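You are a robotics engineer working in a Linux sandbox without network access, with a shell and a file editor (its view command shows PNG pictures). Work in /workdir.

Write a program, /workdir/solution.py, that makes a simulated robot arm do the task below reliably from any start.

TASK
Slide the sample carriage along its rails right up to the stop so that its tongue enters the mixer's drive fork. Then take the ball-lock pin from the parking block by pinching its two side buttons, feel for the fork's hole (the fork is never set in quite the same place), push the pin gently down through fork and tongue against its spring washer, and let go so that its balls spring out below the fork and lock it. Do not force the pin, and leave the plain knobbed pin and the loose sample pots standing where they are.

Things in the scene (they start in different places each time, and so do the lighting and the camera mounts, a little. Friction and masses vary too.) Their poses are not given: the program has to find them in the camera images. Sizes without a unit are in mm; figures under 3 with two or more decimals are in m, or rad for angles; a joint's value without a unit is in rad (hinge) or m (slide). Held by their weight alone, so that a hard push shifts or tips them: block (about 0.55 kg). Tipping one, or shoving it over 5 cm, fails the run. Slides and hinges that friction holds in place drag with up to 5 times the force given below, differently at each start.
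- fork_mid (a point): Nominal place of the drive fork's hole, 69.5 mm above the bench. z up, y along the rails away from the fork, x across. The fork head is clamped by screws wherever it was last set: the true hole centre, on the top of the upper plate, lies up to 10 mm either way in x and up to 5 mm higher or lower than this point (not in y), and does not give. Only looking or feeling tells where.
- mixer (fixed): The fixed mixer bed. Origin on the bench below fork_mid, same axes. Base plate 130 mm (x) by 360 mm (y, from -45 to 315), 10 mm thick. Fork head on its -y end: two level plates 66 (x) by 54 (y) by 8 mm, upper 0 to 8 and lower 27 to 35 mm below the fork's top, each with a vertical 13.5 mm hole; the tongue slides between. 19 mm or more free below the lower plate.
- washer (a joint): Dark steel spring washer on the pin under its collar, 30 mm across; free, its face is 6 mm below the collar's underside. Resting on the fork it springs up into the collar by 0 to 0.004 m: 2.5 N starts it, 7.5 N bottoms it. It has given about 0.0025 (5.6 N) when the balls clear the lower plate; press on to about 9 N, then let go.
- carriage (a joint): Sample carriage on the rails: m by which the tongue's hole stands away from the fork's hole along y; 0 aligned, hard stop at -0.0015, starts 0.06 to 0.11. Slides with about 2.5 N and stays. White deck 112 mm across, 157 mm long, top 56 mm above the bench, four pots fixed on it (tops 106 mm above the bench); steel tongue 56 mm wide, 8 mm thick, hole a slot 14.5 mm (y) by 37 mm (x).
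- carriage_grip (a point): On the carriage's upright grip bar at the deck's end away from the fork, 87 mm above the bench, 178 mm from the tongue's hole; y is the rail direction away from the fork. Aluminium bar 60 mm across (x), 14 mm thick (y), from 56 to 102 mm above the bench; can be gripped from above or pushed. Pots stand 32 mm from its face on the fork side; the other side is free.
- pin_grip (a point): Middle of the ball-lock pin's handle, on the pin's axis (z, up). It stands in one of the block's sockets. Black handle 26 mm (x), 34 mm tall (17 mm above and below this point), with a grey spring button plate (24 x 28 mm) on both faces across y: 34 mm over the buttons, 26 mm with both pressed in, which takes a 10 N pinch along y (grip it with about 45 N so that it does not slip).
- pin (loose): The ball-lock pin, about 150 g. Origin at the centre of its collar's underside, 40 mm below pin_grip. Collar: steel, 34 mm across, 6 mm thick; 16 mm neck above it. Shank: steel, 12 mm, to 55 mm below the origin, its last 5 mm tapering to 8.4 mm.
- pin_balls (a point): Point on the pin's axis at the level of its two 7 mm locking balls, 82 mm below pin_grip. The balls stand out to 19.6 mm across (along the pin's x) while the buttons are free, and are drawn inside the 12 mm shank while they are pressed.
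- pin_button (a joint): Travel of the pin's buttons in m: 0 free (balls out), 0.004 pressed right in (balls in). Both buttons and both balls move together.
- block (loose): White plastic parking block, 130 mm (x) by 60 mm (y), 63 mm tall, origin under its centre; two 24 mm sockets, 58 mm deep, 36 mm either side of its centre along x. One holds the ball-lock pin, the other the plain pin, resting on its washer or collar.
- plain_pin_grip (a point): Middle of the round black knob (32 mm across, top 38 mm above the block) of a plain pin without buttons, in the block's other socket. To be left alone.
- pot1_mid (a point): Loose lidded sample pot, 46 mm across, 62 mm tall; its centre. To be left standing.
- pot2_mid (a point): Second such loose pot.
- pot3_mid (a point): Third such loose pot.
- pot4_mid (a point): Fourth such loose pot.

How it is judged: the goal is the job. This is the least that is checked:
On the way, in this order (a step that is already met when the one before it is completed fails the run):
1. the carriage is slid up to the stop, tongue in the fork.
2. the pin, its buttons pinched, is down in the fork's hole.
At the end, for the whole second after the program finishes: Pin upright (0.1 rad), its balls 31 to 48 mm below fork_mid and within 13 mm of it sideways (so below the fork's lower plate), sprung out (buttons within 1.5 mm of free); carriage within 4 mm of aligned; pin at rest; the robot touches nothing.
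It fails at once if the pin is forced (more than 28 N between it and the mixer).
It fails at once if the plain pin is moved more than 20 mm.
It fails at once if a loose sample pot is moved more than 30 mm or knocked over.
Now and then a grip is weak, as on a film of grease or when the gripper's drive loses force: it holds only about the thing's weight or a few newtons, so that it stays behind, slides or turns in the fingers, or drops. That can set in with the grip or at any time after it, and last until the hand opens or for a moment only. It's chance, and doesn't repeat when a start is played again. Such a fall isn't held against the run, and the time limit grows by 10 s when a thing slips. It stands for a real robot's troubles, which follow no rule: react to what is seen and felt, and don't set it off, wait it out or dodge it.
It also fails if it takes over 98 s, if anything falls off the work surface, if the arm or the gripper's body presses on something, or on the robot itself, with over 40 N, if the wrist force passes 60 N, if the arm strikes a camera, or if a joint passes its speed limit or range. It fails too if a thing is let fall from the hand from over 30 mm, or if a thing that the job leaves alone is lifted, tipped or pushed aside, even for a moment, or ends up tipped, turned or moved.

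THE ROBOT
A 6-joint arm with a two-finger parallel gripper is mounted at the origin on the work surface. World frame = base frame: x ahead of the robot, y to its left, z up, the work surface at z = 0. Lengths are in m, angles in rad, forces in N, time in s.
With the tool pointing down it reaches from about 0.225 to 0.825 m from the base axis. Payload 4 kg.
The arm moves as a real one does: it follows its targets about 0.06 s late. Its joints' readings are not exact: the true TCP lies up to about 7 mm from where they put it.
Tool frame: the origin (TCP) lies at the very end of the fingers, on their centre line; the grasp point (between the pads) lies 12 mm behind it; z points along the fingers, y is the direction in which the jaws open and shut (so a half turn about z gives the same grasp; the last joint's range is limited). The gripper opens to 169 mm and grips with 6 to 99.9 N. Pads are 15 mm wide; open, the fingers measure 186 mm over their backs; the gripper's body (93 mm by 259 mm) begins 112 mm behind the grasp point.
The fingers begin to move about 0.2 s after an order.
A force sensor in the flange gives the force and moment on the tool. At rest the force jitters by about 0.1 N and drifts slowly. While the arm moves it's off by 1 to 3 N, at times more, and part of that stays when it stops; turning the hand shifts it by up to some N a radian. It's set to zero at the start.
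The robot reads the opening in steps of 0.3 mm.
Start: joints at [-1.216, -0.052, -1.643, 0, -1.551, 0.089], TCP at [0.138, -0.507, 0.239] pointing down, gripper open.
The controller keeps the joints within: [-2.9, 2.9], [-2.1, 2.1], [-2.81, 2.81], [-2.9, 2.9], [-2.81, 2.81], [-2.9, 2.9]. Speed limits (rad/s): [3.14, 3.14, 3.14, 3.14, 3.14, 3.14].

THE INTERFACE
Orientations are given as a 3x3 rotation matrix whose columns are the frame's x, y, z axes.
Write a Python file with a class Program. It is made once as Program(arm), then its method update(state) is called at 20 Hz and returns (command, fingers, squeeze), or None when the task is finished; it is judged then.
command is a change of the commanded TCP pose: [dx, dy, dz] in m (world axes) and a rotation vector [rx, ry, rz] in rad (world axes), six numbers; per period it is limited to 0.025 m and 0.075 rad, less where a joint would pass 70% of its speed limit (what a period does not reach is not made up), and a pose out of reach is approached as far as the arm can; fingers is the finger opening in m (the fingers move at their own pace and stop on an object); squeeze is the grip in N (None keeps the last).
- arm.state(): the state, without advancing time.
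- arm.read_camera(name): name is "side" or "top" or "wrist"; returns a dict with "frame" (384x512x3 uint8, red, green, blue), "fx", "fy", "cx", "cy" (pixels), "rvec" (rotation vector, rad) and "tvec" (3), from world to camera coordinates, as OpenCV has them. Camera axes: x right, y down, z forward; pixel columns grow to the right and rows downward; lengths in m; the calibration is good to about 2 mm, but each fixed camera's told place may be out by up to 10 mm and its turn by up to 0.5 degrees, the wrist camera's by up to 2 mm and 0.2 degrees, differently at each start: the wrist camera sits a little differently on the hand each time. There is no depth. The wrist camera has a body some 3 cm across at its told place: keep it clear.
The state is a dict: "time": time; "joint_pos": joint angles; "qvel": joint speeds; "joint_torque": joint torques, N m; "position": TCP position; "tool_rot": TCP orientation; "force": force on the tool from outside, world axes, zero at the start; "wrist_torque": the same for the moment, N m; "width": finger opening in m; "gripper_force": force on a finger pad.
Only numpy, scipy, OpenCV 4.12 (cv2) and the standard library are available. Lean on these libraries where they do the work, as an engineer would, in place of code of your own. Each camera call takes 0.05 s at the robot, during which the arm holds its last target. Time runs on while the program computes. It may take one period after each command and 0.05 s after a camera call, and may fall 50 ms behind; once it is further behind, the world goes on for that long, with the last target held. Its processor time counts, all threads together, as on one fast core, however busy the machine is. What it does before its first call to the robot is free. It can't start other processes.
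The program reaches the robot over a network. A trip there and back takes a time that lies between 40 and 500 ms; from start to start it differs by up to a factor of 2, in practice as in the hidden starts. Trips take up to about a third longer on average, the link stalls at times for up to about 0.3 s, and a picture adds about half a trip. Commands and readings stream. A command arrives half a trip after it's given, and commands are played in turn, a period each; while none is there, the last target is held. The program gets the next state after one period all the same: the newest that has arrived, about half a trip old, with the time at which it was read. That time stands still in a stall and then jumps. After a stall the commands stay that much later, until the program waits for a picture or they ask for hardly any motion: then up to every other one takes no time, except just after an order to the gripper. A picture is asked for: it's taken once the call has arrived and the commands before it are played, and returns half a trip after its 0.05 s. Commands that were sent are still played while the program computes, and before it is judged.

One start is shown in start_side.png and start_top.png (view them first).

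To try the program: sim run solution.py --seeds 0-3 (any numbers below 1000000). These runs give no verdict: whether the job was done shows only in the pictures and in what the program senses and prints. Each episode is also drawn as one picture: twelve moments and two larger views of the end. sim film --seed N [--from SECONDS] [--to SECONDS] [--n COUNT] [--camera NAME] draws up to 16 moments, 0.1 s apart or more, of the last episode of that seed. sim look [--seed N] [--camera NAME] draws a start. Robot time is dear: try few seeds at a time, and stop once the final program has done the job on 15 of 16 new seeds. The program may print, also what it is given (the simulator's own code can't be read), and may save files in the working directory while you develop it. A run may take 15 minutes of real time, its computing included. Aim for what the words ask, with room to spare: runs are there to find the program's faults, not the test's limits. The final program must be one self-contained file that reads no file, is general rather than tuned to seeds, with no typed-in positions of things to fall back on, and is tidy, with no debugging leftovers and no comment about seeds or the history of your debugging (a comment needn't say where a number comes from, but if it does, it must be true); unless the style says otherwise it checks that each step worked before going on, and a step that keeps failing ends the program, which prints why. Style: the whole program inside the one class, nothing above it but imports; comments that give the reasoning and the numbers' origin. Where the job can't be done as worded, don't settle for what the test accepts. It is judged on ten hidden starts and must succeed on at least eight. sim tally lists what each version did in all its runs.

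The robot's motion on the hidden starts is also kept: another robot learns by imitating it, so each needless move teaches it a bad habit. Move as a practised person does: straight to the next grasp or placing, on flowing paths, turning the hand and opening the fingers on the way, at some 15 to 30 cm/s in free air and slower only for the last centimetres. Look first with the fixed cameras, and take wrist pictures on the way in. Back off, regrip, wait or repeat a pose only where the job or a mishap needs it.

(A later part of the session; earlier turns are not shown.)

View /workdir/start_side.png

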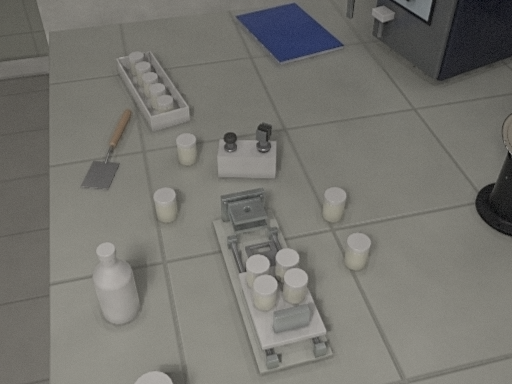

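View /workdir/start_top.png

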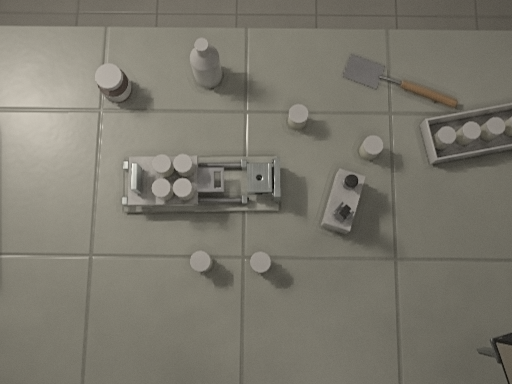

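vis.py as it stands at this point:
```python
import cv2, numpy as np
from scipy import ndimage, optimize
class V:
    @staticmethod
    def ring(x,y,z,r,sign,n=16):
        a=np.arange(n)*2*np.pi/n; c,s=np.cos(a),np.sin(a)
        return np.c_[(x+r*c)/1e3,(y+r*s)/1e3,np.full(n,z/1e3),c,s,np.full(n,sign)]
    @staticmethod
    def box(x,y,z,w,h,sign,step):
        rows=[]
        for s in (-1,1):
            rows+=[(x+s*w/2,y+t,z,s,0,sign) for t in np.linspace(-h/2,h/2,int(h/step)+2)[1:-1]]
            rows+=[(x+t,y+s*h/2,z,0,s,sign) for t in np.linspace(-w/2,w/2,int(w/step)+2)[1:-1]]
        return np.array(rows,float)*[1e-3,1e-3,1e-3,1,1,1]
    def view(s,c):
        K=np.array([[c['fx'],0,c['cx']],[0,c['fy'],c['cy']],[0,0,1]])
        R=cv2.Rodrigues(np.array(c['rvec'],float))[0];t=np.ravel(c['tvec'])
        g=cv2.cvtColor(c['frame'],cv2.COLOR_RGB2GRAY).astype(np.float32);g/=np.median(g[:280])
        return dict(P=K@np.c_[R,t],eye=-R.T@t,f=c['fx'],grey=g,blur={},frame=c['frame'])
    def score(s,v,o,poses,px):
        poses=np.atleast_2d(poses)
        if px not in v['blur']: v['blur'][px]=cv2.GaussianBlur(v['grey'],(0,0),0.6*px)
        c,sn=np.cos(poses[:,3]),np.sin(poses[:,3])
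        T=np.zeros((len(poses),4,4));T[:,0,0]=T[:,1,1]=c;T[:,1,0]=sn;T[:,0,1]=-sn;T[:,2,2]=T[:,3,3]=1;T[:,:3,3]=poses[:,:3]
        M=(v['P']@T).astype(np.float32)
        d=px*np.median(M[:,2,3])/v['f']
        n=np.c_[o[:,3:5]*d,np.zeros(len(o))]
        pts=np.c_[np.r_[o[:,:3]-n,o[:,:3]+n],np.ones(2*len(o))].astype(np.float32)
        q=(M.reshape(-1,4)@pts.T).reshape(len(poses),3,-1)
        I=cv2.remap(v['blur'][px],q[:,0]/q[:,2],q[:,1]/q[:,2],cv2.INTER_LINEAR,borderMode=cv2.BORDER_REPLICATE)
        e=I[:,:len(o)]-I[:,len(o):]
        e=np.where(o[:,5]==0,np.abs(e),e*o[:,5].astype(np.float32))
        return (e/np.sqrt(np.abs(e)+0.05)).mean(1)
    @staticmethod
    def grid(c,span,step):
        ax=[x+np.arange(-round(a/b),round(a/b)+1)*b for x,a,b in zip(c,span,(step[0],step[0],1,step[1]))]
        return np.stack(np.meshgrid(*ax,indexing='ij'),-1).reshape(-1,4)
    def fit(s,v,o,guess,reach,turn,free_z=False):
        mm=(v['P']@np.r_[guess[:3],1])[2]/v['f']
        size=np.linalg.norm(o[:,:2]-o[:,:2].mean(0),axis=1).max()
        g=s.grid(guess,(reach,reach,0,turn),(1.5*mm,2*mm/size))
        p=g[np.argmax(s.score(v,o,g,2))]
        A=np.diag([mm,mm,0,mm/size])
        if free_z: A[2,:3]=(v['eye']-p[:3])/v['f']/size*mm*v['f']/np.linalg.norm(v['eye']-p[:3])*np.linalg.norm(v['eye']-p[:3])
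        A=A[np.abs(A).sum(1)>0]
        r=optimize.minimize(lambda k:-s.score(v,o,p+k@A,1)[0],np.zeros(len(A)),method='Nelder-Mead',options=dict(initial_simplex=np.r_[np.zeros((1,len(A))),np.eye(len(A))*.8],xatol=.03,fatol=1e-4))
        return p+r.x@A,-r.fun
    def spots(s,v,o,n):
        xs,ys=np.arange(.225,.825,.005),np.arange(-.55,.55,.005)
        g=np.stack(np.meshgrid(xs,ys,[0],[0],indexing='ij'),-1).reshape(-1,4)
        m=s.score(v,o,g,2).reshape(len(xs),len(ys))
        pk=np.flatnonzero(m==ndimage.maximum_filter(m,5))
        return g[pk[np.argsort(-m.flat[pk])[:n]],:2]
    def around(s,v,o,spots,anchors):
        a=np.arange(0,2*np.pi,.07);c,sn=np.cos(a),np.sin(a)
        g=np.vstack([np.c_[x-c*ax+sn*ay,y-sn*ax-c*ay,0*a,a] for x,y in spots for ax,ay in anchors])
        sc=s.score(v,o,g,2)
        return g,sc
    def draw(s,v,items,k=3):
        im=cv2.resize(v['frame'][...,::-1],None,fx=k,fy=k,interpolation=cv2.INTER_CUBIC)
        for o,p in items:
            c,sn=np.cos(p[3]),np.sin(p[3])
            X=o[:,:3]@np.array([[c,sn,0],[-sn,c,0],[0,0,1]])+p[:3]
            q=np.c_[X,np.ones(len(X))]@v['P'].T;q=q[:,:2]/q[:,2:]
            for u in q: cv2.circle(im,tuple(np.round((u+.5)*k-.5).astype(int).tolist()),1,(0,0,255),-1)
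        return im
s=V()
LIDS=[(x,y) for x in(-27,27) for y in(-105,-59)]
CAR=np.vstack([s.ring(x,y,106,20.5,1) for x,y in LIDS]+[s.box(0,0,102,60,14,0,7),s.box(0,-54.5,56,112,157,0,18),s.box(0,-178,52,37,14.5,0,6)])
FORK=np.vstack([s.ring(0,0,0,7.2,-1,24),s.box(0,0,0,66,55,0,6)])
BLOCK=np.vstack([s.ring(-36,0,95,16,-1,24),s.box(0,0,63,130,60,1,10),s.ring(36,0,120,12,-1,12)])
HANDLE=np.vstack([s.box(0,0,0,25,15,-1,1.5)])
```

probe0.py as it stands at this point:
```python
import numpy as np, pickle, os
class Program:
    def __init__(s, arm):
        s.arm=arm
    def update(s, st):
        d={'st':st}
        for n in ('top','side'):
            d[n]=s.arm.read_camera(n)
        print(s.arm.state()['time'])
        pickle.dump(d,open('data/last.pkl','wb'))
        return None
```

```bash
cd /workdir; cat > solution.py <<'E'
from collections import deque

import cv2
import numpy as np
from scipy import interpolate, ndimage, optimize
from scipy.spatial.transform import Rotation


class Program:
    class Failed(Exception):
        pass

    DT = 0.05
    UP = np.array([0.0, 0.0, 1.0])
    FORK_TOP = 0.0695
    HANDLE_TOP = 0.126
    PIN_LENGTH = 0.112
    GRASP_Z = 0.088

    def __init__(self, arm):
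        self.arm = arm
        self.steps = None
        self.recent = deque(maxlen=5)
        self.trim = np.zeros(3)
        ring, box = self.ring, self.box
        self.lids = [(x, y) for x in (-27, 27) for y in (-105, -59)]
        self.carriage = np.vstack([ring(x, y, 106, 20.5, 1) for x, y in self.lids] + [
            box(0, 0, 102, 60, 14, 0, 7), box(0, -54.5, 56, 112, 157, 0, 18), box(0, -178, 52, 37, 14.5, 0, 6)])
        self.fork = np.vstack([ring(0, 0, 0, 7.2, -1, 24), box(0, 0, 0, 66, 55, 0, 6)])
        self.block = np.vstack([ring(-36, 0, 95, 16, -1, 24), box(0, 0, 63, 130, 60, 1, 10), ring(36, 0, 120, 12, -1, 12)])
        self.handle = box(0, 0, 0, 25, 15, -1, 1.5)

    def update(self, state):
        self.fresh = not self.recent or state["time"] > self.recent[-1]["time"]
        if self.fresh:
            self.recent.append(state)
        self.state = state
        if self.steps is None:
            self.goal, self.rot = np.array(state["position"]), np.array(state["tool_rot"])
            self.sent, self.sent_rot = self.goal.copy(), self.rot
            self.fingers = state["width"]
            self.steps = self.job()
        try:
            next(self.steps)
        except StopIteration:
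            return None
        except self.Failed as why:
            print("Stopped:", why)
            return None
        shift = self.goal + self.trim - self.sent
        turn = Rotation.from_matrix(self.rot @ self.sent_rot.T).as_rotvec()
        self.sent, self.sent_rot = self.sent + shift, self.rot
        return np.r_[shift, turn], self.fingers, 45.0

    def job(self):
        bar, hole, block = self.survey()
        along, _ = self.axes(bar[3])
        self.fingers = 0.0
        look = np.r_[hole[:2], 0.21] + 0.21 * along
        yield from self.glide([look], bar[3], 0.3)
        view = self.look("wrist")
        seen, q = self.fit(view, self.carriage, bar, 0.025, 0.04, True)
        shift = np.r_[seen[:2] - bar[:2], 0, 0]
        bar, block = seen, block + shift
        hole, q2 = self.fit(view, self.fork, hole + shift, 0.008, 0)
        self.note("mixer", bar, q, hole, q2, shift)
        first_eye = view["eye"]
        yaw = bar[3]
        along, across = self.axes(yaw)
        gap = (bar - hole)[:3] @ along - 0.178
        behind = np.r_[bar[:2], 0.08] + 0.035 * along
        stop = np.r_[bar[:2], 0.08] + (0.017 - gap - 0.0015) * along
        yield from self.glide([behind + 0.11 * self.UP + 0.012 * along, behind + 0.012 * along, behind + 0.012 * along, behind - 0.008 * along], yaw, 0.2, end=0.05)
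        yield from self.glide([stop + 0.004 * along], yaw, 0.1, start=0.05, end=0.025)
        for i in range(60):
            self.goal = self.goal - 0.025 * self.DT * along
            yield
            a, b = self.recent[0], self.recent[-1]
            if (a["position"] - b["position"]) @ along < 0.001 and (b["force"] - a["force"]) @ along > 2:
                break
        self.note("stop", (self.state["position"] - stop) @ along)
        here = np.array(self.state["position"])
        pin = np.r_[block[:2] + 0.036 * self.axes(block[3])[1][:2], self.HANDLE_TOP, self.nearest(block[3], yaw)]
        self.wait_z = 0.12
        over = np.r_[pin[:2], 0.18]
        yield from self.glide([here + 0.008 * along], yaw, 0.1, end=0.06)
        def opening():
            if self.state["position"][2] > 0.12:
                self.fingers = 0.066
        yield from self.glide([here + 0.03 * along, here + 0.03 * along + 0.16 * self.UP, here + 0.12 * self.UP, over], pin[3], 0.3, start=0.06, each=opening)
        view = self.look("wrist")
        b2, qb = self.fit(view, self.block, block, 0.02, 0.1, True)
        pin, q = self.fit(view, self.handle, pin, 0.018, np.pi / 2)
        self.note("pin", pin, q, b2, qb)
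        grasp = np.r_[pin[:2], self.GRASP_Z]
        pyaw = self.nearest(pin[3], yaw)
        yield from self.glide([grasp + 0.06 * self.UP, grasp + 0.05 * self.UP, grasp], pyaw, 0.12, turn_by=0.65,
                              each=lambda: self.steer(grasp) if self.state["position"][2] < 0.15 else None)
        self.fingers = 0.0
        yield from self.wait(lambda: self.state["gripper_force"] > 30 and self.state["width"] < 0.028, 1.5)
        view = self.look("wrist")
        st = self.arm.state()
        T = np.eye(4); T[:3, :3] = st["tool_rot"] @ np.diag([1, -1, -1]); T[:3, 3] = st["position"]
        hand_P, hand_eye = view["P"] @ T, (np.linalg.inv(T) @ np.r_[view["eye"], 1])[:3]
        zt = self.HANDLE_TOP - st["position"][2]
        held, q = self.fit(dict(view, P=hand_P, eye=hand_eye), self.handle, np.array([0, 0, zt, 0]), 0.006, 0.1)
        self.note("held", held, q, st["position"] - grasp, st["width"])
        hover = np.r_[hole[:2], self.FORK_TOP + 0.05 + self.PIN_LENGTH - zt] - 0.006 * across
        yield from self.glide([grasp + 0.12 * self.UP, grasp + 0.12 * self.UP, grasp + 0.12 * self.UP, hover], yaw, 0.25, turn_from=0.35)
        view = self.look("wrist")
        held2, q = self.fit(dict(view, P=hand_P, eye=hand_eye), self.handle, held, 0.006, 0.1)
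        front = self.fork[(self.fork[:, 0] > 0.004) | (np.hypot(*self.fork[:, :2].T) < 0.01)]
        hole2, q2 = self.fit(view, front, hole, 0.008, 0)
        r1 = (first_eye - hole[:3]) / (first_eye - hole[:3])[2]
        r2 = (view["eye"] - hole2[:3]) / (view["eye"] - hole2[:3])[2]
        dz = ((hole2 - hole)[:3] @ along) / ((r1 - r2) @ along)
        mouth = hole2[:3] + dz * r2
        self.note("hover", held2, q, hole2, q2, dz, mouth)
        tip = self.rot @ np.diag([1, -1, -1]) @ (held2[:3] - self.PIN_LENGTH * self.UP)
        line = mouth - tip
        self.note("line", line)
        yield from self.glide([line + 0.035 * self.UP, line + 0.03 * self.UP, line + 0.008 * self.UP], yaw, 0.08, end=0.015)
        zero = np.median([s["force"] for s in self.recent], axis=0)
        for i in range(200):
            depth = line[2] - self.state["position"][2]
            push = self.state["force"][2] - zero[2]
            if depth < -0.002:
                self.steer(line)
            if push > 8.5:
                break
            self.goal = self.goal - self.UP * self.DT * np.clip((10 - push) * 0.0015, 0, 0.015)
            yield
        yield from self.wait(lambda: False, 0.4)
        self.note("seat", self.state["position"] - line, self.state["force"] - zero)
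        self.fingers = 0.032
        yield from self.wait(lambda: False, 0.8)
        self.fingers = 0.044
        yield from self.wait(lambda: self.state["width"] > 0.042, 1)
        yield from self.glide([self.goal + 0.08 * self.UP], yaw, 0.15)
        self.look("wrist")

    def note(self, *a):
        pass

    def survey(self):
        top, side = self.look("top"), self.look("side")
        best = []
        for guess in self.candidates(top, self.carriage, self.ring(0, 0, 106, 20.5, 1, 12), self.lids):
            bar, q = self.fit(top, self.carriage, guess, 0.008, 0.08)
            along, across = self.axes(bar[3])
            places = np.array([np.r_[bar[:3] - y * along + x * across + self.FORK_TOP * self.UP, bar[3]]
                               for y in np.arange(0.173, 0.3, 0.002) for x in np.arange(-0.016, 0.017, 0.002)])
            hole, q2 = self.fit(top, self.fork, places[self.score(top, self.fork, places, 1).argmax()], 0.003, 0)
            best.append((q + q2, bar, hole))
        q, bar, hole = max(best, key=lambda b: b[0])
        best = []
        for guess in self.candidates(top, self.block, self.ring(0, 0, 95, 16, -1, 12), [(-36, 0)]):
            block, q = self.fit(top, self.block, guess, 0.006, 0.1)
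            best.append((q + self.fit(side, self.block, block, 0.035, 0.05)[1], block))
        q, block = max(best, key=lambda b: b[0])
        bar[3] = hole[3] = (bar[3] + np.pi) % (2 * np.pi) - np.pi
        return bar, hole, block

    @staticmethod
    def axes(yaw):
        return np.array([-np.sin(yaw), np.cos(yaw), 0]), np.array([np.cos(yaw), np.sin(yaw), 0])

    @staticmethod
    def nearest(yaw, to):
        return to + (yaw - to + np.pi / 2) % np.pi - np.pi / 2

    def glide(self, points, yaw, speed, start=0.0, end=0.0, turn_from=0.0, turn_by=1.0, each=None):
        path = interpolate.BPoly(np.array([self.goal, *points])[:, None], [0, 1])(np.linspace(0, 1, 200))
        ds = np.linalg.norm(np.diff(path, axis=0), axis=1) + 1e-9
        mid = np.cumsum(ds) - ds / 2
        v = np.minimum(speed, np.sqrt(np.minimum(start ** 2 + 1.2 * mid, end ** 2 + 1.2 * (ds.sum() - mid))))
        t = np.r_[0, np.cumsum(ds / v)]
        rot = self.rot
        turn = Rotation.from_matrix(Rotation.from_euler("z", yaw).as_matrix() @ np.diag([1, -1, -1]) @ rot.T).as_rotvec()
        n = int(np.ceil(max(t[-1], 1.2 * np.linalg.norm(turn) / (turn_by - turn_from)) / self.DT))
        at = interpolate.make_interp_spline(t / t[-1], path, k=1)
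        for u in np.arange(1, n + 1) / n:
            w = np.clip((u - turn_from) / (turn_by - turn_from), 0, 1)
            self.goal = at(u)
            self.rot = Rotation.from_rotvec(turn * w * w * (3 - 2 * w)).as_matrix() @ rot
            if each:
                each()
            yield

    def steer(self, line):
        if self.fresh:
            self.trim[:2] += 0.15 * np.clip((line - self.state["position"])[:2], -0.002, 0.002)

    def wait(self, done, seconds):
        until = self.state["time"] + seconds
        while not done() and self.state["time"] < until:
            yield
        return done()

    @staticmethod
    def ring(x, y, z, r, sign, n=16):
        a = np.arange(n) * 2 * np.pi / n
        c, s = np.cos(a), np.sin(a)
        return np.c_[(x + r * c) / 1e3, (y + r * s) / 1e3, np.full(n, z / 1e3), c, s, np.full(n, sign)]

    @staticmethod
    def box(x, y, z, w, h, sign, step):
        rows = []
        for s in (-1, 1):
            rows += [(x + s * w / 2, y + t, z, s, 0, sign) for t in np.linspace(-h / 2, h / 2, int(h / step) + 2)[1:-1]]
            rows += [(x + t, y + s * h / 2, z, 0, s, sign) for t in np.linspace(-w / 2, w / 2, int(w / step) + 2)[1:-1]]
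        return np.array(rows, float) * [1e-3, 1e-3, 1e-3, 1, 1, 1]

    def look(self, name):
        cam = self.arm.read_camera(name)
        K = np.array([[cam["fx"], 0, cam["cx"]], [0, cam["fy"], cam["cy"]], [0, 0, 1]])
        R, t = Rotation.from_rotvec(np.ravel(cam["rvec"])).as_matrix(), np.ravel(cam["tvec"])
        grey = cv2.cvtColor(cam["frame"], cv2.COLOR_RGB2GRAY).astype(np.float32)
        grey /= np.median(grey[:280])
        return {"P": K @ np.c_[R, t], "eye": -R.T @ t, "f": cam["fx"],
                "grey": {px: cv2.GaussianBlur(grey, (0, 0), 0.6 * px) for px in (1, 2)}}

    def score(self, view, outline, poses, px):
        poses = np.atleast_2d(poses)
        T = np.tile(np.eye(4), (len(poses), 1, 1))
        T[:, :3, :3] = Rotation.from_rotvec(poses[:, 3:] * self.UP).as_matrix()
        T[:, :3, 3] = poses[:, :3]
        M = (view["P"] @ T).astype(np.float32)
        n = len(outline)
        out = np.c_[outline[:, 3:5], np.zeros(n)] * px * np.median(M[:, 2, 3]) / view["f"]
        points = np.c_[np.r_[outline[:, :3] - out, outline[:, :3] + out], np.ones(2 * n)].astype(np.float32)
        q = (M.reshape(-1, 4) @ points.T).reshape(len(poses), 3, -1)
        grey = cv2.remap(view["grey"][px], q[:, 0] / q[:, 2], q[:, 1] / q[:, 2], cv2.INTER_LINEAR,
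                         borderMode=cv2.BORDER_REPLICATE)
        step = grey[:, :n] - grey[:, n:]
        step = np.where(outline[:, 5] == 0, np.abs(step), step * outline[:, 5].astype(np.float32))
        return (step / np.sqrt(np.abs(step) + 0.05)).mean(axis=1)

    @staticmethod
    def grid(*axes):
        return np.stack(np.meshgrid(*axes, indexing="ij"), -1).reshape(-1, 4)

    def fit(self, view, outline, guess, reach, turn, free_height=False):
        pixel = (view["P"] @ np.r_[guess[:3], 1])[2] / view["f"]
        size = np.linalg.norm(outline[:, :2] - outline[:, :2].mean(0), axis=1).max()
        xy, yaws = (np.arange(-round(a / b), round(a / b) + 1) * b for a, b in ((reach, 1.5 * pixel), (turn, 2 * pixel / size)))
        poses = guess + self.grid(xy, xy, [0], yaws)
        pose = poses[self.score(view, outline, poses, 2).argmax()]
        moves = [[pixel, 0, 0, 0], [0, pixel, 0, 0], [0, 0, 0, pixel / size]]
        if free_height:
            moves.append(np.r_[(view["eye"] - pose[:3]) * pixel / size, 0])
        moves = np.array(moves)
        simplex = np.r_[np.zeros((1, len(moves))), 0.8 * np.eye(len(moves))]
        best = optimize.minimize(lambda k: -self.score(view, outline, pose + k @ moves, 1)[0], simplex[0],
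                                 method="Nelder-Mead", options={"initial_simplex": simplex, "xatol": 0.03})
        return pose + best.x @ moves, -best.fun

    def candidates(self, view, outline, disc, anchors):
        xs, ys = np.arange(0.225, 0.825, 0.005), np.arange(-0.55, 0.55, 0.005)
        poses = self.grid(xs, ys, [0], [0])
        response = self.score(view, disc, poses, 2).reshape(len(xs), len(ys))
        peaks = np.flatnonzero(response == ndimage.maximum_filter(response, 5))
        spots = poses[peaks[np.argsort(-response.flat[peaks])[:16]], :2]
        a = np.arange(0, 2 * np.pi, 0.07)
        c, s = np.cos(a), np.sin(a)
        poses = np.vstack([np.c_[x - c * ax + s * ay, y - s * ax - c * ay, 0 * a, a]
                           for x, y in spots for ax, ay in np.array(anchors) / 1e3])
        scores = self.score(view, outline, poses, 2)
        for _ in range(4):
            pose = poses[scores.argmax()]
            scores[(np.linalg.norm(poses[:, :2] - pose[:2], axis=1) < 0.03) & (np.cos(poses[:, 3] - pose[3]) > 0.7)] = -np.inf
            yield pose
E
cat > mkdev.py <<'E'
import sys
src=open('solution.py').read().replace('class Program:','class Base:')
src+='''
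import pickle, os, time
np.set_printoptions(precision=4,suppress=True,linewidth=200)
class Arm:
    def __init__(s,a): s.a=a; s.pics=[]
    def state(s): return s.a.state()
    def read_camera(s,n):
        c=s.a.read_camera(n); s.pics.append(dict(c,name=n,st=s.a.state())); return c
class Program(Base):
    def __init__(s,arm):
        super().__init__(Arm(arm)); s.log=[]; s.notes=[]
    def note(s,*a):
        s.notes.append((s.state['time'],)+a); print(round(s.state['time'],2),*[round(float(x),4) if isinstance(x,(float,np.floating)) else x for x in a])
    def save(s):
        pickle.dump((s.log,s.arm.pics,s.notes),open('data/last.pkl','wb'))
    def update(s,st):
        try: r=super().update(st)
        except Exception:
            s.save(); raise
        s.log.append(dict(st,cmd=s.sent.copy(),cmdR=s.sent_rot,wc=s.fingers))
        if r is None or len(s.log)%100==0: s.save()
        return r
'''
open('dev.py','w').write(src)
E
cat > go.sh <<'E'
python3 mkdev.py
for s in "$@"; do sim run dev.py --seeds $s | grep -v '^1 run'; mv data/last.pkl data/r_$s.pkl; done
E
cat > show.py <<'E'
import pickle,sys,numpy as np,cv2
from scipy.spatial.transform import Rotation as Ro
np.set_printoptions(precision=1,suppress=True,linewidth=200,floatmode='fixed')
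L,P,N=pickle.load(open(f'data/r_{sys.argv[1]}.pkl','rb'))
if len(sys.argv)>2:
  for l in L[::int(sys.argv[4]) if len(sys.argv)>4 else 1]:
    if float(sys.argv[2])<=l['time']<=float(sys.argv[3]): print(f"{l['time']:.2f}",l['cmd']*1e3,l['position']*1e3,Ro.from_matrix(l['tool_rot']@l['cmdR'].T).as_rotvec()*1e3,l['force'],f"{l['wc']*1e3:.0f} {l['width']*1e3:.1f} {l['gripper_force']:.1f}")
I=[cv2.resize(p['frame'][:290,:,::-1],None,fx=1.3,fy=1.3,interpolation=cv2.INTER_CUBIC) for p in P[2:]]
while len(I)%3: I.append(I[0]*0)
cv2.imwrite('m.png',np.vstack([np.hstack(I[k:k+3]) for k in range(0,len(I),3)]))
E
bash go.sh 0; python3 show.py 0 3 30 2
```

View /workdir/m.png

```text
seed 0: ran (23.03 s, 0.31 s of it while the program computed)
  peaks (forces smoothed over 0.04 s; joint_speed as a share of its limit): {'wrist_N': 24.69, 'joint_speed': 0.38}
  printed:
    3.71 mixer [ 0.6326  0.2157  0.0015 -0.1861] 0.4256 [ 0.5874 -0.0595  0.0695 -0.2036] 0.586 [-0.0043  0.0059  0.      0.    ]
    7.12 stop -0.0013
    9.67 pin [ 0.4989 -0.2975  0.126   0.4157] 0.6461 [ 0.536  -0.2914  0.0005  3.3166] 0.3714
    11.47 held [-0.0003  0.0007  0.0368  0.0271] 0.4402 [-0.0011  0.0013  0.0012] 0.0252
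    13.46 hover [-0.0004  0.0008  0.0368 -0.0043] 0.3709 [ 0.5894 -0.0602  0.0695 -0.2109] 0.7417 -0.0005 [ 0.5893 -0.0601  0.069 ]
    13.46 line [ 0.5895 -0.061   0.1442]
    19.35 seat [ 0.0003 -0.     -0.0515] [-2.7201 -0.974  11.5953]
seed 0 drawn, picture: /workdir/pics/film_16_0.png
3.06 [561.7  48.7 213.8] [521.8   3.2 217.0] [ -1.9   2.4 -71.0] [-8.8 -2.4  0.3] 0 0.3 0.0
3.17 [579.8  72.4 212.8] [541.3  29.0 215.9] [ -2.0   2.4 -60.1] [-9.9 -2.7 -1.1] 0 0.3 0.0
3.26 [597.1  95.2 211.9] [557.8  50.7 215.1] [ -2.1   2.4 -54.5] [-9.5 -2.6 -0.3] 0 0.3 0.0
3.36 [611.0 113.5 211.1] [576.2  74.6 214.1] [ -2.0   1.6 -44.9] [-10.9  -4.5  -0.8] 0 0.3 0.0
3.47 [621.3 127.0 210.5] [595.3  99.2 213.1] [ -1.5  -0.6 -32.2] [-10.4  -2.3  -0.4] 0 0.3 0.0
3.57 [628.0 135.7 210.2] [608.9 117.3 212.2] [ -1.5  -0.5 -21.2] [-10.3  -3.9  -0.4] 0 0.3 0.0
3.67 [631.3 140.2 210.0] [618.9 130.6 211.6] [-1.5 -0.4 -9.4] [-10.7  -2.8  -0.4] 0 0.3 0.0
3.97 [631.7 144.9 209.2] [629.3 141.3 211.6] [-3.4 -0.2  1.2] [-11.3  -3.8  -0.5] 0 0.3 0.0
4.07 [632.6 155.1 206.9] [629.6 141.1 211.7] [-3.6 -0.3 -0.7] [-11.5  -3.4   0.3] 0 0.3 0.0
4.16 [633.8 170.8 202.0] [630.4 142.3 211.0] [-5.3  0.4 -5.8] [-10.2  -6.8   0.0] 0 0.3 0.0
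4.27 [635.3 188.8 194.0] [630.1 153.4 208.4] [-6.3  3.6 -6.1] [-11.0  -5.6  -0.1] 0 0.3 0.0
4.37 [636.7 205.6 183.4] [632.3 170.3 203.2] [-5.6  1.4 -5.4] [-11.5  -4.5  -0.1] 0 0.3 0.0
4.47 [637.9 220.5 170.4] [634.8 189.7 194.8] [-4.4 -1.9 -3.8] [-10.8  -3.4  -0.2] 0 0.3 0.0
4.57 [639.0 233.4 155.3] [635.6 208.6 183.7] [-4.0 -1.9 -0.7] [-10.0  -3.9  -0.3] 0 0.3 0.0
4.66 [639.8 243.8 138.4] [636.9 223.2 172.4] [-2.7 -2.4  0.2] [-10.7  -4.1  -0.5] 0 0.3 0.0
4.77 [640.4 251.6 120.2] [639.0 236.8 157.2] [-1.8 -4.3 -0.6] [-11.6  -4.3   0.7] 0 0.3 0.0
4.87 [640.6 256.1 100.9] [639.4 246.2 139.6] [-2.4 -3.0 -1.2] [-10.8  -4.1   0.1] 0 0.3 0.0
4.96 [640.0 254.6  84.4] [639.7 252.7 122.2] [-2.9 -2.0 -1.4] [-11.1  -3.6  -0.0] 0 0.3 0.0
5.07 [638.2 245.4  80.0] [639.7 257.0 101.2] [-3.0 -1.4 -0.6] [-10.7  -3.6  -1.3] 0 0.3 0.0
5.16 [637.1 239.2  80.0] [638.2 255.6  85.9] [-3.5  0.1  0.8] [-11.9  -2.2  -3.3] 0 0.3 0.0
5.26 [635.3 230.1  80.0] [635.4 246.6  78.5] [-5.6  4.8  1.4] [-10.9  -4.8  -1.5] 0 0.3 0.0
5.37 [633.6 220.7  80.0] [635.1 237.1  79.6] [-5.0  3.6 -1.6] [-11.1  -3.7   0.3] 0 0.3 0.0
5.47 [631.8 211.3  80.0] [635.0 230.6  80.6] [-0.6 -1.8 -1.4] [-7.6  2.5 -4.7] 0 0.3 3.8
5.57 [630.0 201.9  80.0] [633.9 225.1  80.8] [ 2.9 -5.7  6.1] [-5.1  2.6 -6.1] 0 0.3 3.9
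5.67 [628.3 192.4  80.0] [632.1 215.7  80.8] [ 2.8 -5.8  8.5] [-3.4  3.1 -5.9] 0 0.3 3.9
5.77 [626.5 183.0  80.0] [630.3 206.3  80.8] [ 2.8 -5.8  8.5] [-4.9  3.2 -6.6] 0 0.3 3.9
5.87 [624.7 173.6  80.0] [628.6 196.9  80.8] [ 2.7 -5.8  8.5] [-4.2  2.8 -6.2] 0 0.3 3.9
5.97 [622.9 164.2  80.0] [626.8 187.4  80.7] [ 2.5 -5.7  8.6] [-4.4  3.1 -5.8] 0 0.3 3.9
6.07 [621.2 154.8  80.0] [625.0 178.0  80.8] [ 2.5 -5.7  8.6] [-4.5  3.9 -6.7] 0 0.3 3.9
6.17 [619.4 145.3  80.0] [623.2 168.6  80.7] [ 2.4 -5.7  8.6] [-4.8  3.1 -6.4] 0 0.3 3.9
6.27 [617.9 137.7  80.0] [621.5 159.1  80.7] [ 2.3 -5.6  8.7] [-5.6  3.0 -7.3] 0 0.3 3.9
6.37 [617.3 134.6  80.0] [619.7 149.7  80.7] [ 2.2 -5.5  8.7] [-4.9  2.8 -7.1] 0 0.3 3.8
6.46 [616.9 132.1  80.0] [618.3 142.7  80.7] [ 1.9 -5.0  8.1] [-5.9  1.8 -6.2] 0 0.3 3.6
6.57 [616.4 129.6  80.0] [617.6 139.0  80.8] [ 2.0 -4.9  8.1] [-6.1  2.6 -6.7] 0 0.3 3.7
6.67 [616.0 127.2  80.0] [617.1 136.7  80.9] [ 2.0 -5.1  8.4] [-5.3  3.4 -6.3] 0 0.3 3.7
6.76 [615.5 124.7  80.0] [616.7 134.5  80.8] [ 2.0 -5.2  8.6] [-6.2  3.2 -6.3] 0 0.3 3.7
6.87 [615.0 122.3  80.0] [616.2 131.9  80.8] [ 1.9 -5.1  8.6] [-6.0  3.7 -6.3] 0 0.3 3.7
6.96 [614.6 119.8  80.0] [616.1 130.7  80.9] [ 3.8 -6.0  4.3] [-5.2  7.0 -6.9] 0 0.3 5.8
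7.07 [614.1 117.4  80.0] [616.1 130.7  80.9] [ 7.9 -7.8  3.5] [-3.8 11.8 -7.8] 0 0.3 8.1
7.17 [614.5 119.9  80.1] [616.1 130.7  81.0] [11.4 -9.5  4.3] [-2.2 16.2 -8.1] 0 0.3 10.2
7.26 [615.7 126.9  80.4] [616.2 130.7  81.0] [ 13.9 -10.7   4.8] [-1.2 17.7 -9.9] 0 0.3 11.1
7.37 [617.1 135.4  80.8] [616.1 130.8  81.0] [ 12.1 -10.8   9.5] [-2.0  8.3 -8.9] 0 0.3 6.4
7.47 [618.2 141.8  82.4] [615.0 131.2  81.6] [ 1.7 -5.5  7.7] [-9.9 -4.1 -0.5] 0 0.3 0.1
7.57 [619.2 147.0  92.9] [614.1 134.5  82.3] [-3.1  1.3 -2.8] [-10.7  -3.9  -0.6] 0 0.3 0.0
7.67 [619.7 149.9 110.4] [616.9 140.5  84.6] [ -2.8  -1.5 -13.6] [-9.5 -3.0 -3.3] 0 0.3 0.0
7.76 [619.2 148.9 134.0] [617.5 146.1  93.6] [ -3.4   0.2 -21.4] [-10.2  -3.4  -1.1] 0 0.3 0.0
7.87 [616.4 139.0 160.8] [617.5 150.9 111.4] [ -4.2   2.3 -26.2] [-10.6  -3.0  -1.4] 0 0.3 0.0
7.97 [610.6 117.8 180.4] [617.0 150.1 135.2] [ -4.0   2.1 -31.5] [-10.5  -2.5  -1.1] 66 0.3 0.0
8.07 [603.1  90.8 190.4] [614.6 140.3 161.9] [ -3.3  -0.0 -35.1] [-11.3  -1.5   0.6] 66 0.3 0.0
8.17 [595.2  62.5 194.9] [609.9 119.3 182.6] [ -2.5  -3.0 -39.0] [-12.5  -3.5   1.6] 66 0.3 0.0
8.26 [587.2  33.9 196.6] [604.4  94.7 193.6] [ -1.9  -6.1 -45.4] [-10.0  -4.2   0.7] 66 6.0 0.0
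8.37 [579.2   5.2 196.7] [595.9  63.5 198.5] [ -2.3  -5.8 -48.5] [-11.6  -5.9  -0.2] 66 29.9 0.0
8.47 [571.1 -23.4 195.9] [587.8  34.6 199.9] [ -2.6  -5.3 -52.6] [-11.7  -5.3  -0.4] 66 54.8 0.0
8.57 [562.9 -52.0 194.6] [579.1   5.6 199.8] [ -3.0  -3.5 -52.8] [-10.6  -5.9  -0.9] 66 64.5 0.0
8.67 [554.8 -80.6 192.9] [570.7 -23.3 199.0] [ -3.3  -2.5 -52.4] [-12.0  -5.9  -1.4] 66 65.9 0.0
8.77 [ 546.7 -109.2  191.2] [562.7 -52.0 197.6] [ -3.4  -2.6 -50.8] [-10.8  -5.9  -0.4] 66 65.9 0.0
8.87 [ 538.5 -137.8  189.3] [554.6 -80.7 196.0] [ -3.6  -2.7 -47.9] [-12.6  -5.8  -1.5] 66 65.9 0.0
8.97 [ 530.3 -166.3  187.5] [ 546.6 -109.4  194.2] [ -3.7  -2.7 -43.8] [-12.4  -7.5   0.6] 66 65.9 0.0
9.07 [ 522.1 -194.9  185.6] [ 538.5 -138.1  192.4] [ -3.8  -2.8 -39.4] [-12.6  -7.8   0.4] 66 65.9 0.0
9.16 [ 513.9 -223.5  183.9] [ 531.1 -164.5  190.9] [ -4.2  -3.2 -36.7] [-11.7  -6.7  -0.6] 66 65.9 0.0
9.27 [ 506.6 -249.1  182.4] [ 521.8 -195.5  189.5] [ -4.6  -4.1 -29.4] [-11.5  -6.8   0.5] 66 65.9 0.0
9.36 [ 500.8 -269.1  181.3] [ 513.1 -221.3  186.7] [ -4.1  -1.5 -25.0] [-12.1  -6.2  -0.7] 66 65.9 0.0
9.45 [ 496.7 -283.2  180.6] [ 505.2 -246.8  185.0] [ -4.7  -0.8 -23.1] [-13.8 -11.6   0.4] 66 65.9 0.0
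9.57 [ 494.3 -291.5  180.2] [ 498.5 -269.0  183.7] [ -6.9   0.4 -15.5] [-14.1 -12.4  -0.5] 66 65.9 0.0
9.67 [ 493.5 -295.1  178.9] [ 497.4 -272.5  183.2] [ -1.0   0.4 -12.4] [-11.1  -4.3   0.6] 66 65.9 0.0
10.12 [ 494.6 -295.6  172.3] [ 492.0 -295.2  181.6] [ -3.6  -2.3 -28.7] [-12.6  -8.2   0.5] 66 65.9 0.0
10.22 [ 496.3 -296.4  161.0] [ 492.3 -295.3  180.9] [ -3.5  -2.2 -66.0] [-13.1  -8.3   0.1] 66 65.9 0.0
10.32 [ 497.6 -297.0  149.2] [ 494.4 -296.3  175.5] [ -4.5  -4.6 -87.8] [-12.9  -8.7   1.1] 66 65.9 0.0
10.42 [ 498.4 -297.3  137.3] [ 496.9 -297.5  164.0] [ -5.3  -6.5 -89.6] [-12.8  -8.5   0.4] 66 65.9 0.0
10.52 [ 498.7 -297.5  125.4] [ 498.2 -298.1  151.9] [ -5.3  -6.3 -71.8] [-12.7  -9.3  -0.5] 66 65.9 0.0
10.62 [ 498.9 -297.3  113.5] [ 498.9 -298.5  139.9] [ -5.4  -6.2 -33.9] [-12.9  -9.9  -0.0] 66 65.9 0.0
10.72 [ 498.9 -296.9  101.6] [ 499.1 -298.6  127.9] [-5.3 -5.8 -5.1] [-12.8 -10.4   1.7] 66 65.9 0.0
10.82 [ 499.0 -296.7   91.9] [ 498.6 -298.2  115.3] [-4.4 -4.6  0.6] [-13.1 -10.9   0.2] 66 65.9 0.0
10.92 [ 499.2 -296.6   88.0] [ 498.0 -297.6  102.8] [-3.6 -3.5  1.0] [-12.3 -10.0  -0.9] 66 65.9 0.0
11.02 [ 499.2 -296.6   88.0] [ 497.5 -296.9   93.1] [-2.6 -2.2  1.0] [-12.8 -10.2  -1.1] 0 65.9 0.0
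11.11 [ 499.2 -296.6   88.0] [ 497.6 -296.6   89.4] [-2.5 -1.9  0.8] [-13.4 -10.3  -1.7] 0 65.9 0.0
11.22 [ 499.2 -296.6   88.0] [ 497.8 -296.6   89.3] [-2.6 -2.3  0.7] [-13.7  -9.9  -1.4] 0 65.9 0.0
11.32 [ 499.2 -296.6   88.0] [ 497.9 -296.5   89.3] [-2.7 -2.4  0.6] [-13.6 -10.4  -0.7] 0 59.1 0.0
11.42 [ 499.2 -296.6   88.0] [ 498.0 -296.6   89.3] [-3.0 -2.5  0.6] [-13.3 -12.1   0.3] 0 36.6 1.2
11.71 [ 499.2 -296.6   92.7] [ 497.8 -296.3   89.3] [-2.3 -2.0  0.3] [-13.0  -9.8  -1.0] 0 25.2 45.0
11.81 [ 499.2 -296.6  103.0] [ 497.8 -296.3   89.2] [-2.3 -1.9  0.3] [-12.9  -9.9  -1.2] 0 25.2 45.0
11.90 [ 499.2 -296.6  119.1] [ 496.2 -295.5   91.0] [-0.3  1.9  0.3] [-12.0 -10.1  -3.9] 0 25.2 45.0
12.01 [ 499.2 -296.5  141.0] [ 496.3 -295.6  102.5] [-0.3  2.0  0.1] [-13.1 -10.6  -3.7] 0 25.2 45.0
12.11 [ 499.4 -296.0  165.6] [ 497.0 -296.0  120.4] [-1.1  0.3  0.1] [-12.3  -9.6  -2.1] 0 25.2 45.0
12.21 [ 500.9 -291.8  189.7] [ 497.3 -296.0  143.0] [-1.5 -0.5  0.2] [-12.7 -10.7  -2.0] 0 25.2 45.0
12.30 [ 507.4 -272.9  202.2] [ 497.9 -295.5  165.9] [-2.1 -1.5  6.4] [-13.4 -10.1  -2.3] 0 25.2 45.0
12.41 [ 515.4 -249.8  203.9] [ 500.1 -290.4  191.6] [-3.1 -2.9 32.8] [-14.5 -12.7  -0.9] 0 25.2 45.0
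12.51 [ 523.4 -226.5  203.5] [ 507.2 -272.1  204.4] [-4.1 -5.2 70.4] [-13.4  -9.5  -0.5] 0 25.2 45.0
12.60 [ 531.4 -203.3  202.6] [ 515.0 -250.7  207.6] [ -3.9  -5.3 106.3] [-12.4  -9.0  -0.2] 0 25.2 45.0
12.70 [ 539.4 -180.1  201.4] [ 523.9 -227.0  207.4] [ -4.1  -6.5 131.6] [-11.4 -10.7  -1.9] 0 25.2 45.0
12.81 [ 547.4 -156.8  200.2] [ 532.0 -200.9  206.1] [ -3.0  -4.3 142.5] [-13.2  -8.0  -1.4] 0 25.2 45.0
12.91 [ 555.4 -133.6  198.9] [ 540.0 -177.0  205.0] [ -2.6  -3.8 149.0] [-12.5  -8.0  -2.2] 0 25.2 45.0
13.01 [ 563.5 -110.4  197.7] [ 547.9 -153.3  204.7] [ -2.8  -5.2 146.6] [-11.6  -8.2  -1.0] 0 25.2 45.0
13.11 [570.8 -89.1 196.5] [ 554.7 -129.4  202.3] [ -2.0  -2.8 134.4] [-12.3  -5.8  -1.9] 0 25.2 45.0
13.21 [576.3 -73.3 195.6] [ 562.0 -106.1  200.4] [ -1.6  -1.4 110.1] [-11.3  -5.8  -1.9] 0 25.2 45.0
13.31 [579.9 -62.8 195.0] [569.1 -85.1 199.3] [-1.4 -1.4 81.5] [-11.3  -3.9  -2.1] 0 25.2 45.0
13.41 [581.7 -57.5 194.7] [574.4 -69.5 198.3] [-1.3 -1.1 43.8] [-10.7  -2.8  -1.7] 0 25.2 45.0
13.69 [583.1 -57.9 192.0] [579.9 -55.0 197.1] [-2.0 -0.9  0.3] [-10.5  -4.3  -1.5] 0 25.2 45.0
13.80 [586.1 -58.9 185.5] [580.3 -55.5 196.6] [-2.7 -0.8  0.3] [-10.7  -4.1  -0.9] 0 25.2 45.0
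13.89 [588.3 -59.6 178.4] [581.3 -56.5 194.1] [-3.1  0.3  0.5] [-11.2  -3.1  -0.6] 0 25.2 45.0
14.00 [589.4 -59.9 171.1] [585.6 -58.0 188.2] [-3.3 -1.9  0.2] [-10.3  -3.3  -0.8] 0 25.2 45.0
14.10 [589.7 -60.0 163.6] [589.2 -59.4 181.1] [-3.6 -5.5 -0.3] [-10.8  -3.8  -0.3] 0 25.2 45.0
14.19 [589.8 -60.1 156.3] [589.4 -60.2 173.6] [-3.5 -3.4 -1.0] [-10.6  -4.3  -1.5] 0 25.2 45.0
14.30 [589.8 -60.1 152.2] [589.1 -61.1 165.0] [-3.5 -1.8 -2.1] [-10.9  -3.8  -1.3] 0 25.2 45.0
14.40 [590.0 -59.9 150.7] [588.6 -61.4 157.5] [-3.6 -0.9 -2.5] [-10.2  -4.7  -2.0] 0 25.2 45.0
14.50 [590.4 -59.8 149.2] [588.3 -61.4 153.4] [-3.7  0.0 -2.3] [-10.9  -3.5  -1.6] 0 25.2 45.0
14.60 [590.6 -59.8 147.7] [588.7 -61.1 152.1] [-3.6 -0.7 -1.8] [-10.7  -4.0  -1.6] 0 25.2 45.0
14.70 [590.8 -59.9 146.2] [589.2 -60.5 150.8] [-3.6 -1.0 -0.8] [-10.7  -3.9  -1.9] 0 25.2 45.0
14.80 [590.8 -60.1 144.7] [589.4 -60.1 149.3] [-3.6 -0.9 -0.1] [-10.6  -4.1  -1.4] 0 25.2 45.0
14.90 [590.8 -60.4 143.2] [589.5 -59.9 147.7] [-3.7 -0.8  0.3] [-10.7  -4.3  -1.5] 0 25.2 45.0
14.99 [590.8 -60.8 141.7] [589.6 -59.8 146.3] [-3.6 -0.6  0.4] [-11.0  -3.8  -1.3] 0 25.2 45.0
15.09 [590.8 -60.8 140.3] [589.6 -59.8 144.7] [-3.6 -0.5  0.8] [-11.3  -3.8  -0.8] 0 25.2 45.0
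15.20 [590.8 -60.8 138.9] [589.6 -59.8 143.1] [-3.7 -0.6  1.4] [-11.0  -4.5  -0.9] 0 25.2 45.0
15.30 [590.8 -60.8 137.4] [589.6 -59.8 141.7] [-3.6 -0.5  1.6] [-10.5  -4.5  -1.5] 0 25.2 45.0
15.40 [590.8 -60.8 135.9] [589.5 -59.9 140.2] [-3.6 -0.4  1.5] [-11.1  -4.2  -1.7] 0 25.2 45.0
15.50 [590.8 -60.8 134.4] [589.6 -60.1 138.8] [-3.6 -0.5  1.2] [-11.1  -4.3  -1.4] 0 25.2 45.0
15.60 [590.8 -60.8 132.9] [589.5 -60.3 137.3] [-3.6 -0.5  0.9] [-10.4  -4.5  -1.4] 0 25.2 45.0
15.69 [590.8 -60.8 131.4] [589.5 -60.4 135.9] [-3.6 -0.5  0.6] [-9.9 -3.6 -1.7] 0 25.2 45.0
15.80 [590.8 -60.8 129.9] [589.5 -60.5 134.3] [-3.6 -0.5  0.5] [-10.8  -3.5  -1.9] 0 25.2 45.0
15.90 [590.8 -60.8 128.5] [589.1 -60.6 132.8] [-3.6  0.6  0.4] [-11.2  -3.4  -1.6] 0 25.2 45.0
15.99 [590.8 -60.8 127.0] [589.2 -60.6 131.4] [-3.6  0.4  0.3] [-11.3  -3.4  -1.3] 0 25.2 45.0
16.10 [590.8 -60.8 125.5] [589.2 -60.6 129.8] [-3.6  0.4  0.4] [-10.7  -3.5  -1.3] 0 25.2 45.0
16.20 [590.8 -60.8 124.0] [589.2 -60.6 128.3] [-3.6  0.3  0.4] [-10.8  -4.2  -1.6] 0 25.2 45.0
16.30 [590.8 -60.8 122.6] [589.2 -60.6 126.9] [-3.6  0.4  0.4] [-11.0  -4.2  -1.4] 0 25.2 45.0
16.40 [590.8 -60.8 121.1] [589.2 -60.6 125.4] [-3.6  0.4  0.4] [-11.7  -4.3  -1.6] 0 25.2 45.0
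16.50 [590.8 -60.8 119.6] [589.3 -60.6 123.9] [-3.6  0.1  0.4] [-10.2  -3.6  -1.9] 0 25.2 45.0
16.60 [590.8 -60.8 118.2] [589.6 -60.6 123.0] [-3.6 -0.8  0.4] [-10.6  -3.6  -1.1] 0 25.2 45.0
16.70 [590.8 -60.8 116.7] [589.6 -60.6 121.7] [-3.6 -0.6  0.5] [-11.4  -3.5  -1.7] 0 25.2 45.0
16.80 [590.8 -60.8 115.2] [589.5 -60.6 120.1] [-3.6 -0.6  0.5] [-10.6  -3.9  -2.0] 0 25.2 45.0
16.89 [590.8 -60.8 113.7] [589.6 -60.6 118.8] [-3.6 -0.6  0.5] [-10.0  -4.6  -1.2] 0 25.2 45.0
17.00 [590.8 -60.8 112.2] [589.6 -60.6 117.1] [-3.6 -0.6  0.5] [-10.6  -4.7  -1.3] 0 25.2 45.0
17.10 [590.8 -60.8 110.8] [589.6 -60.7 115.7] [-3.6 -0.7  0.4] [-10.4  -3.7  -1.0] 0 25.2 45.0
17.20 [590.8 -60.8 109.4] [589.5 -60.7 114.2] [-3.6 -0.6  0.4] [-10.8  -4.1  -1.7] 0 25.2 45.0
17.30 [590.8 -60.8 107.9] [589.5 -60.7 112.8] [-3.6 -0.6  0.4] [-11.0  -4.2  -1.6] 0 25.2 45.0
17.39 [590.8 -60.8 106.4] [589.5 -60.7 111.5] [-3.6 -0.6  0.4] [-10.4  -4.9  -1.5] 0 25.2 45.0
17.49 [590.8 -60.8 104.9] [589.5 -60.7 110.0] [-3.6 -0.5  0.3] [-11.0  -5.2  -2.0] 0 25.2 45.0
17.59 [590.8 -60.8 103.4] [589.5 -60.7 108.5] [-3.6 -0.5  0.4] [-11.4  -4.0  -2.5] 0 25.2 45.0
17.70 [590.8 -60.8 101.9] [589.5 -60.7 106.9] [-3.6 -0.5  0.4] [-11.5  -3.8  -1.6] 0 25.2 45.0
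17.79 [590.8 -60.8 100.4] [589.1 -60.7 105.5] [-3.6  0.4  0.4] [-11.4  -3.6  -1.2] 0 25.2 45.0
17.90 [590.8 -60.8  98.9] [589.2 -60.7 103.9] [-3.6  0.2  0.4] [-10.7  -3.7  -1.9] 0 25.2 45.0
17.99 [590.8 -60.8  97.5] [589.2 -60.7 102.5] [-3.6  0.2  0.3] [-10.7  -4.1  -0.7] 0 25.2 45.0
18.09 [590.8 -60.8  96.1] [589.2 -60.7 101.0] [-3.7  0.3  0.3] [-10.9  -4.2  -0.7] 0 25.2 45.0
18.19 [590.8 -60.8  94.6] [589.2 -60.7  99.6] [-3.7  0.2  0.2] [-11.4  -4.7  -1.7] 0 25.2 45.0
18.30 [590.8 -60.8  93.2] [589.3 -60.8  98.1] [-3.7  0.0  0.3] [-10.2  -4.9  -1.2] 0 25.2 45.0
18.40 [590.8 -60.8  91.9] [589.4 -60.8  96.8] [-3.9 -0.2  0.3] [-11.2  -4.9   1.3] 0 25.2 45.0
18.50 [590.8 -60.8  91.1] [589.6 -60.9  95.9] [-4.1 -0.9  2.6] [-11.9  -4.9   3.5] 0 25.2 45.0
18.60 [590.8 -60.8  90.5] [589.6 -60.9  94.7] [-4.1 -1.0  2.5] [-12.4  -4.7   4.4] 0 25.2 45.0
18.70 [590.8 -60.8  89.9] [589.6 -61.0  93.8] [-4.1 -1.1  2.5] [-12.6  -4.7   5.1] 0 25.2 45.0
18.80 [590.8 -60.8  89.5] [589.7 -60.9  93.2] [-4.2 -1.2  2.7] [-13.1  -4.5   5.7] 0 25.2 45.0
18.89 [590.8 -60.8  89.2] [589.7 -61.0  92.8] [-4.2 -1.3  2.9] [-12.4  -4.9   6.6] 0 25.2 44.9
18.99 [590.8 -60.8  89.2] [589.7 -61.0  92.7] [-4.3 -1.4  3.2] [-13.1  -5.0   8.6] 0 25.2 44.9
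19.09 [590.8 -60.8  89.2] [589.8 -61.0  92.7] [-4.4 -1.5  3.4] [-13.3  -5.0   9.8] 0 25.2 44.9
19.19 [590.8 -60.8  89.2] [589.8 -61.0  92.7] [-4.4 -1.5  3.4] [-13.4  -4.6  10.0] 0 25.2 44.9
19.30 [590.8 -60.8  89.2] [589.8 -61.0  92.7] [-4.4 -1.6  3.5] [-13.5  -4.7  10.1] 0 25.2 44.9
19.39 [590.8 -60.8  89.2] [589.8 -61.0  92.7] [-4.4 -1.6  3.4] [-13.3  -4.5  10.2] 32 25.2 44.9
19.50 [590.8 -60.8  89.2] [589.8 -61.0  92.7] [-4.4 -1.6  3.4] [-13.4  -4.7  10.1] 32 25.2 44.9
19.60 [590.8 -60.8  89.2] [589.8 -61.0  92.7] [-4.4 -1.6  3.4] [-13.2  -4.6  10.2] 32 25.2 44.9
19.70 [590.8 -60.8  89.2] [589.8 -61.0  92.7] [-4.3 -1.6  3.5] [-13.2  -4.4   9.5] 32 26.2 13.9
19.80 [590.8 -60.8  89.2] [589.8 -61.2  92.6] [-4.8 -1.8  3.0] [-13.0  -4.8   8.4] 32 31.2 5.2
19.90 [590.8 -60.8  89.2] [589.8 -61.3  92.6] [-5.0 -1.8  3.0] [-13.4  -4.9   8.5] 32 31.9 4.7
19.99 [590.8 -60.8  89.2] [589.8 -61.3  92.5] [-5.0 -1.7  3.0] [-12.9  -5.1   8.2] 32 32.3 4.6
20.10 [590.8 -60.8  89.2] [589.8 -61.3  92.5] [-5.0 -1.7  3.1] [-13.3  -5.0   8.4] 32 32.3 4.6
20.20 [590.8 -60.8  89.2] [589.8 -61.3  92.6] [-5.1 -1.8  3.0] [-13.0  -5.0   8.4] 44 32.3 4.6
20.30 [590.8 -60.8  89.2] [589.8 -61.3  92.5] [-5.0 -1.8  3.1] [-13.2  -5.0   8.4] 44 32.3 4.6
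20.39 [590.8 -60.8  89.2] [589.8 -61.3  92.5] [-5.0 -1.7  3.0] [-13.1  -5.0   8.4] 44 32.3 4.6
20.50 [590.8 -60.8  89.2] [589.8 -61.3  92.5] [-5.0 -1.7  3.0] [-12.9  -5.0   8.2] 44 32.3 4.6
20.60 [590.8 -60.8  89.2] [590.6 -61.1  91.7] [-4.9 -3.6  3.1] [-10.4  -3.7  -0.4] 44 39.3 0.0
20.70 [590.8 -60.8  92.6] [590.9 -60.8  90.5] [-4.9 -4.0  2.9] [-10.6  -3.7  -0.8] 44 43.3 0.0
20.80 [590.8 -60.8 101.3] [590.9 -60.7  90.2] [-4.9 -3.7  2.4] [-10.7  -3.8  -0.1] 44 44.0 0.0
20.90 [590.8 -60.8 114.9] [589.0 -60.5  90.2] [-4.3  1.1  2.0] [-10.9  -4.1  -1.6] 44 44.0 0.0
21.00 [590.8 -60.8 129.2] [586.7 -60.2  94.9] [-3.6  7.4  1.5] [-11.5  -3.8  -1.8] 44 44.0 0.0
21.10 [590.8 -60.8 143.5] [587.9 -60.4 108.2] [-3.7  4.7  1.2] [-10.6  -3.5  -0.9] 44 44.0 0.0
21.20 [590.8 -60.8 157.0] [589.1 -60.4 124.4] [-3.8  1.3  1.1] [-10.9  -4.1   0.4] 44 44.0 0.0
21.30 [590.8 -60.8 165.8] [589.5 -60.4 139.8] [-3.9 -0.2  1.0] [-11.8  -3.0  -0.9] 44 44.0 0.0
21.40 [590.8 -60.8 169.2] [589.7 -60.4 154.3] [-3.9 -0.8  0.9] [-10.2  -2.9  -0.5] 44 44.0 0.0
```

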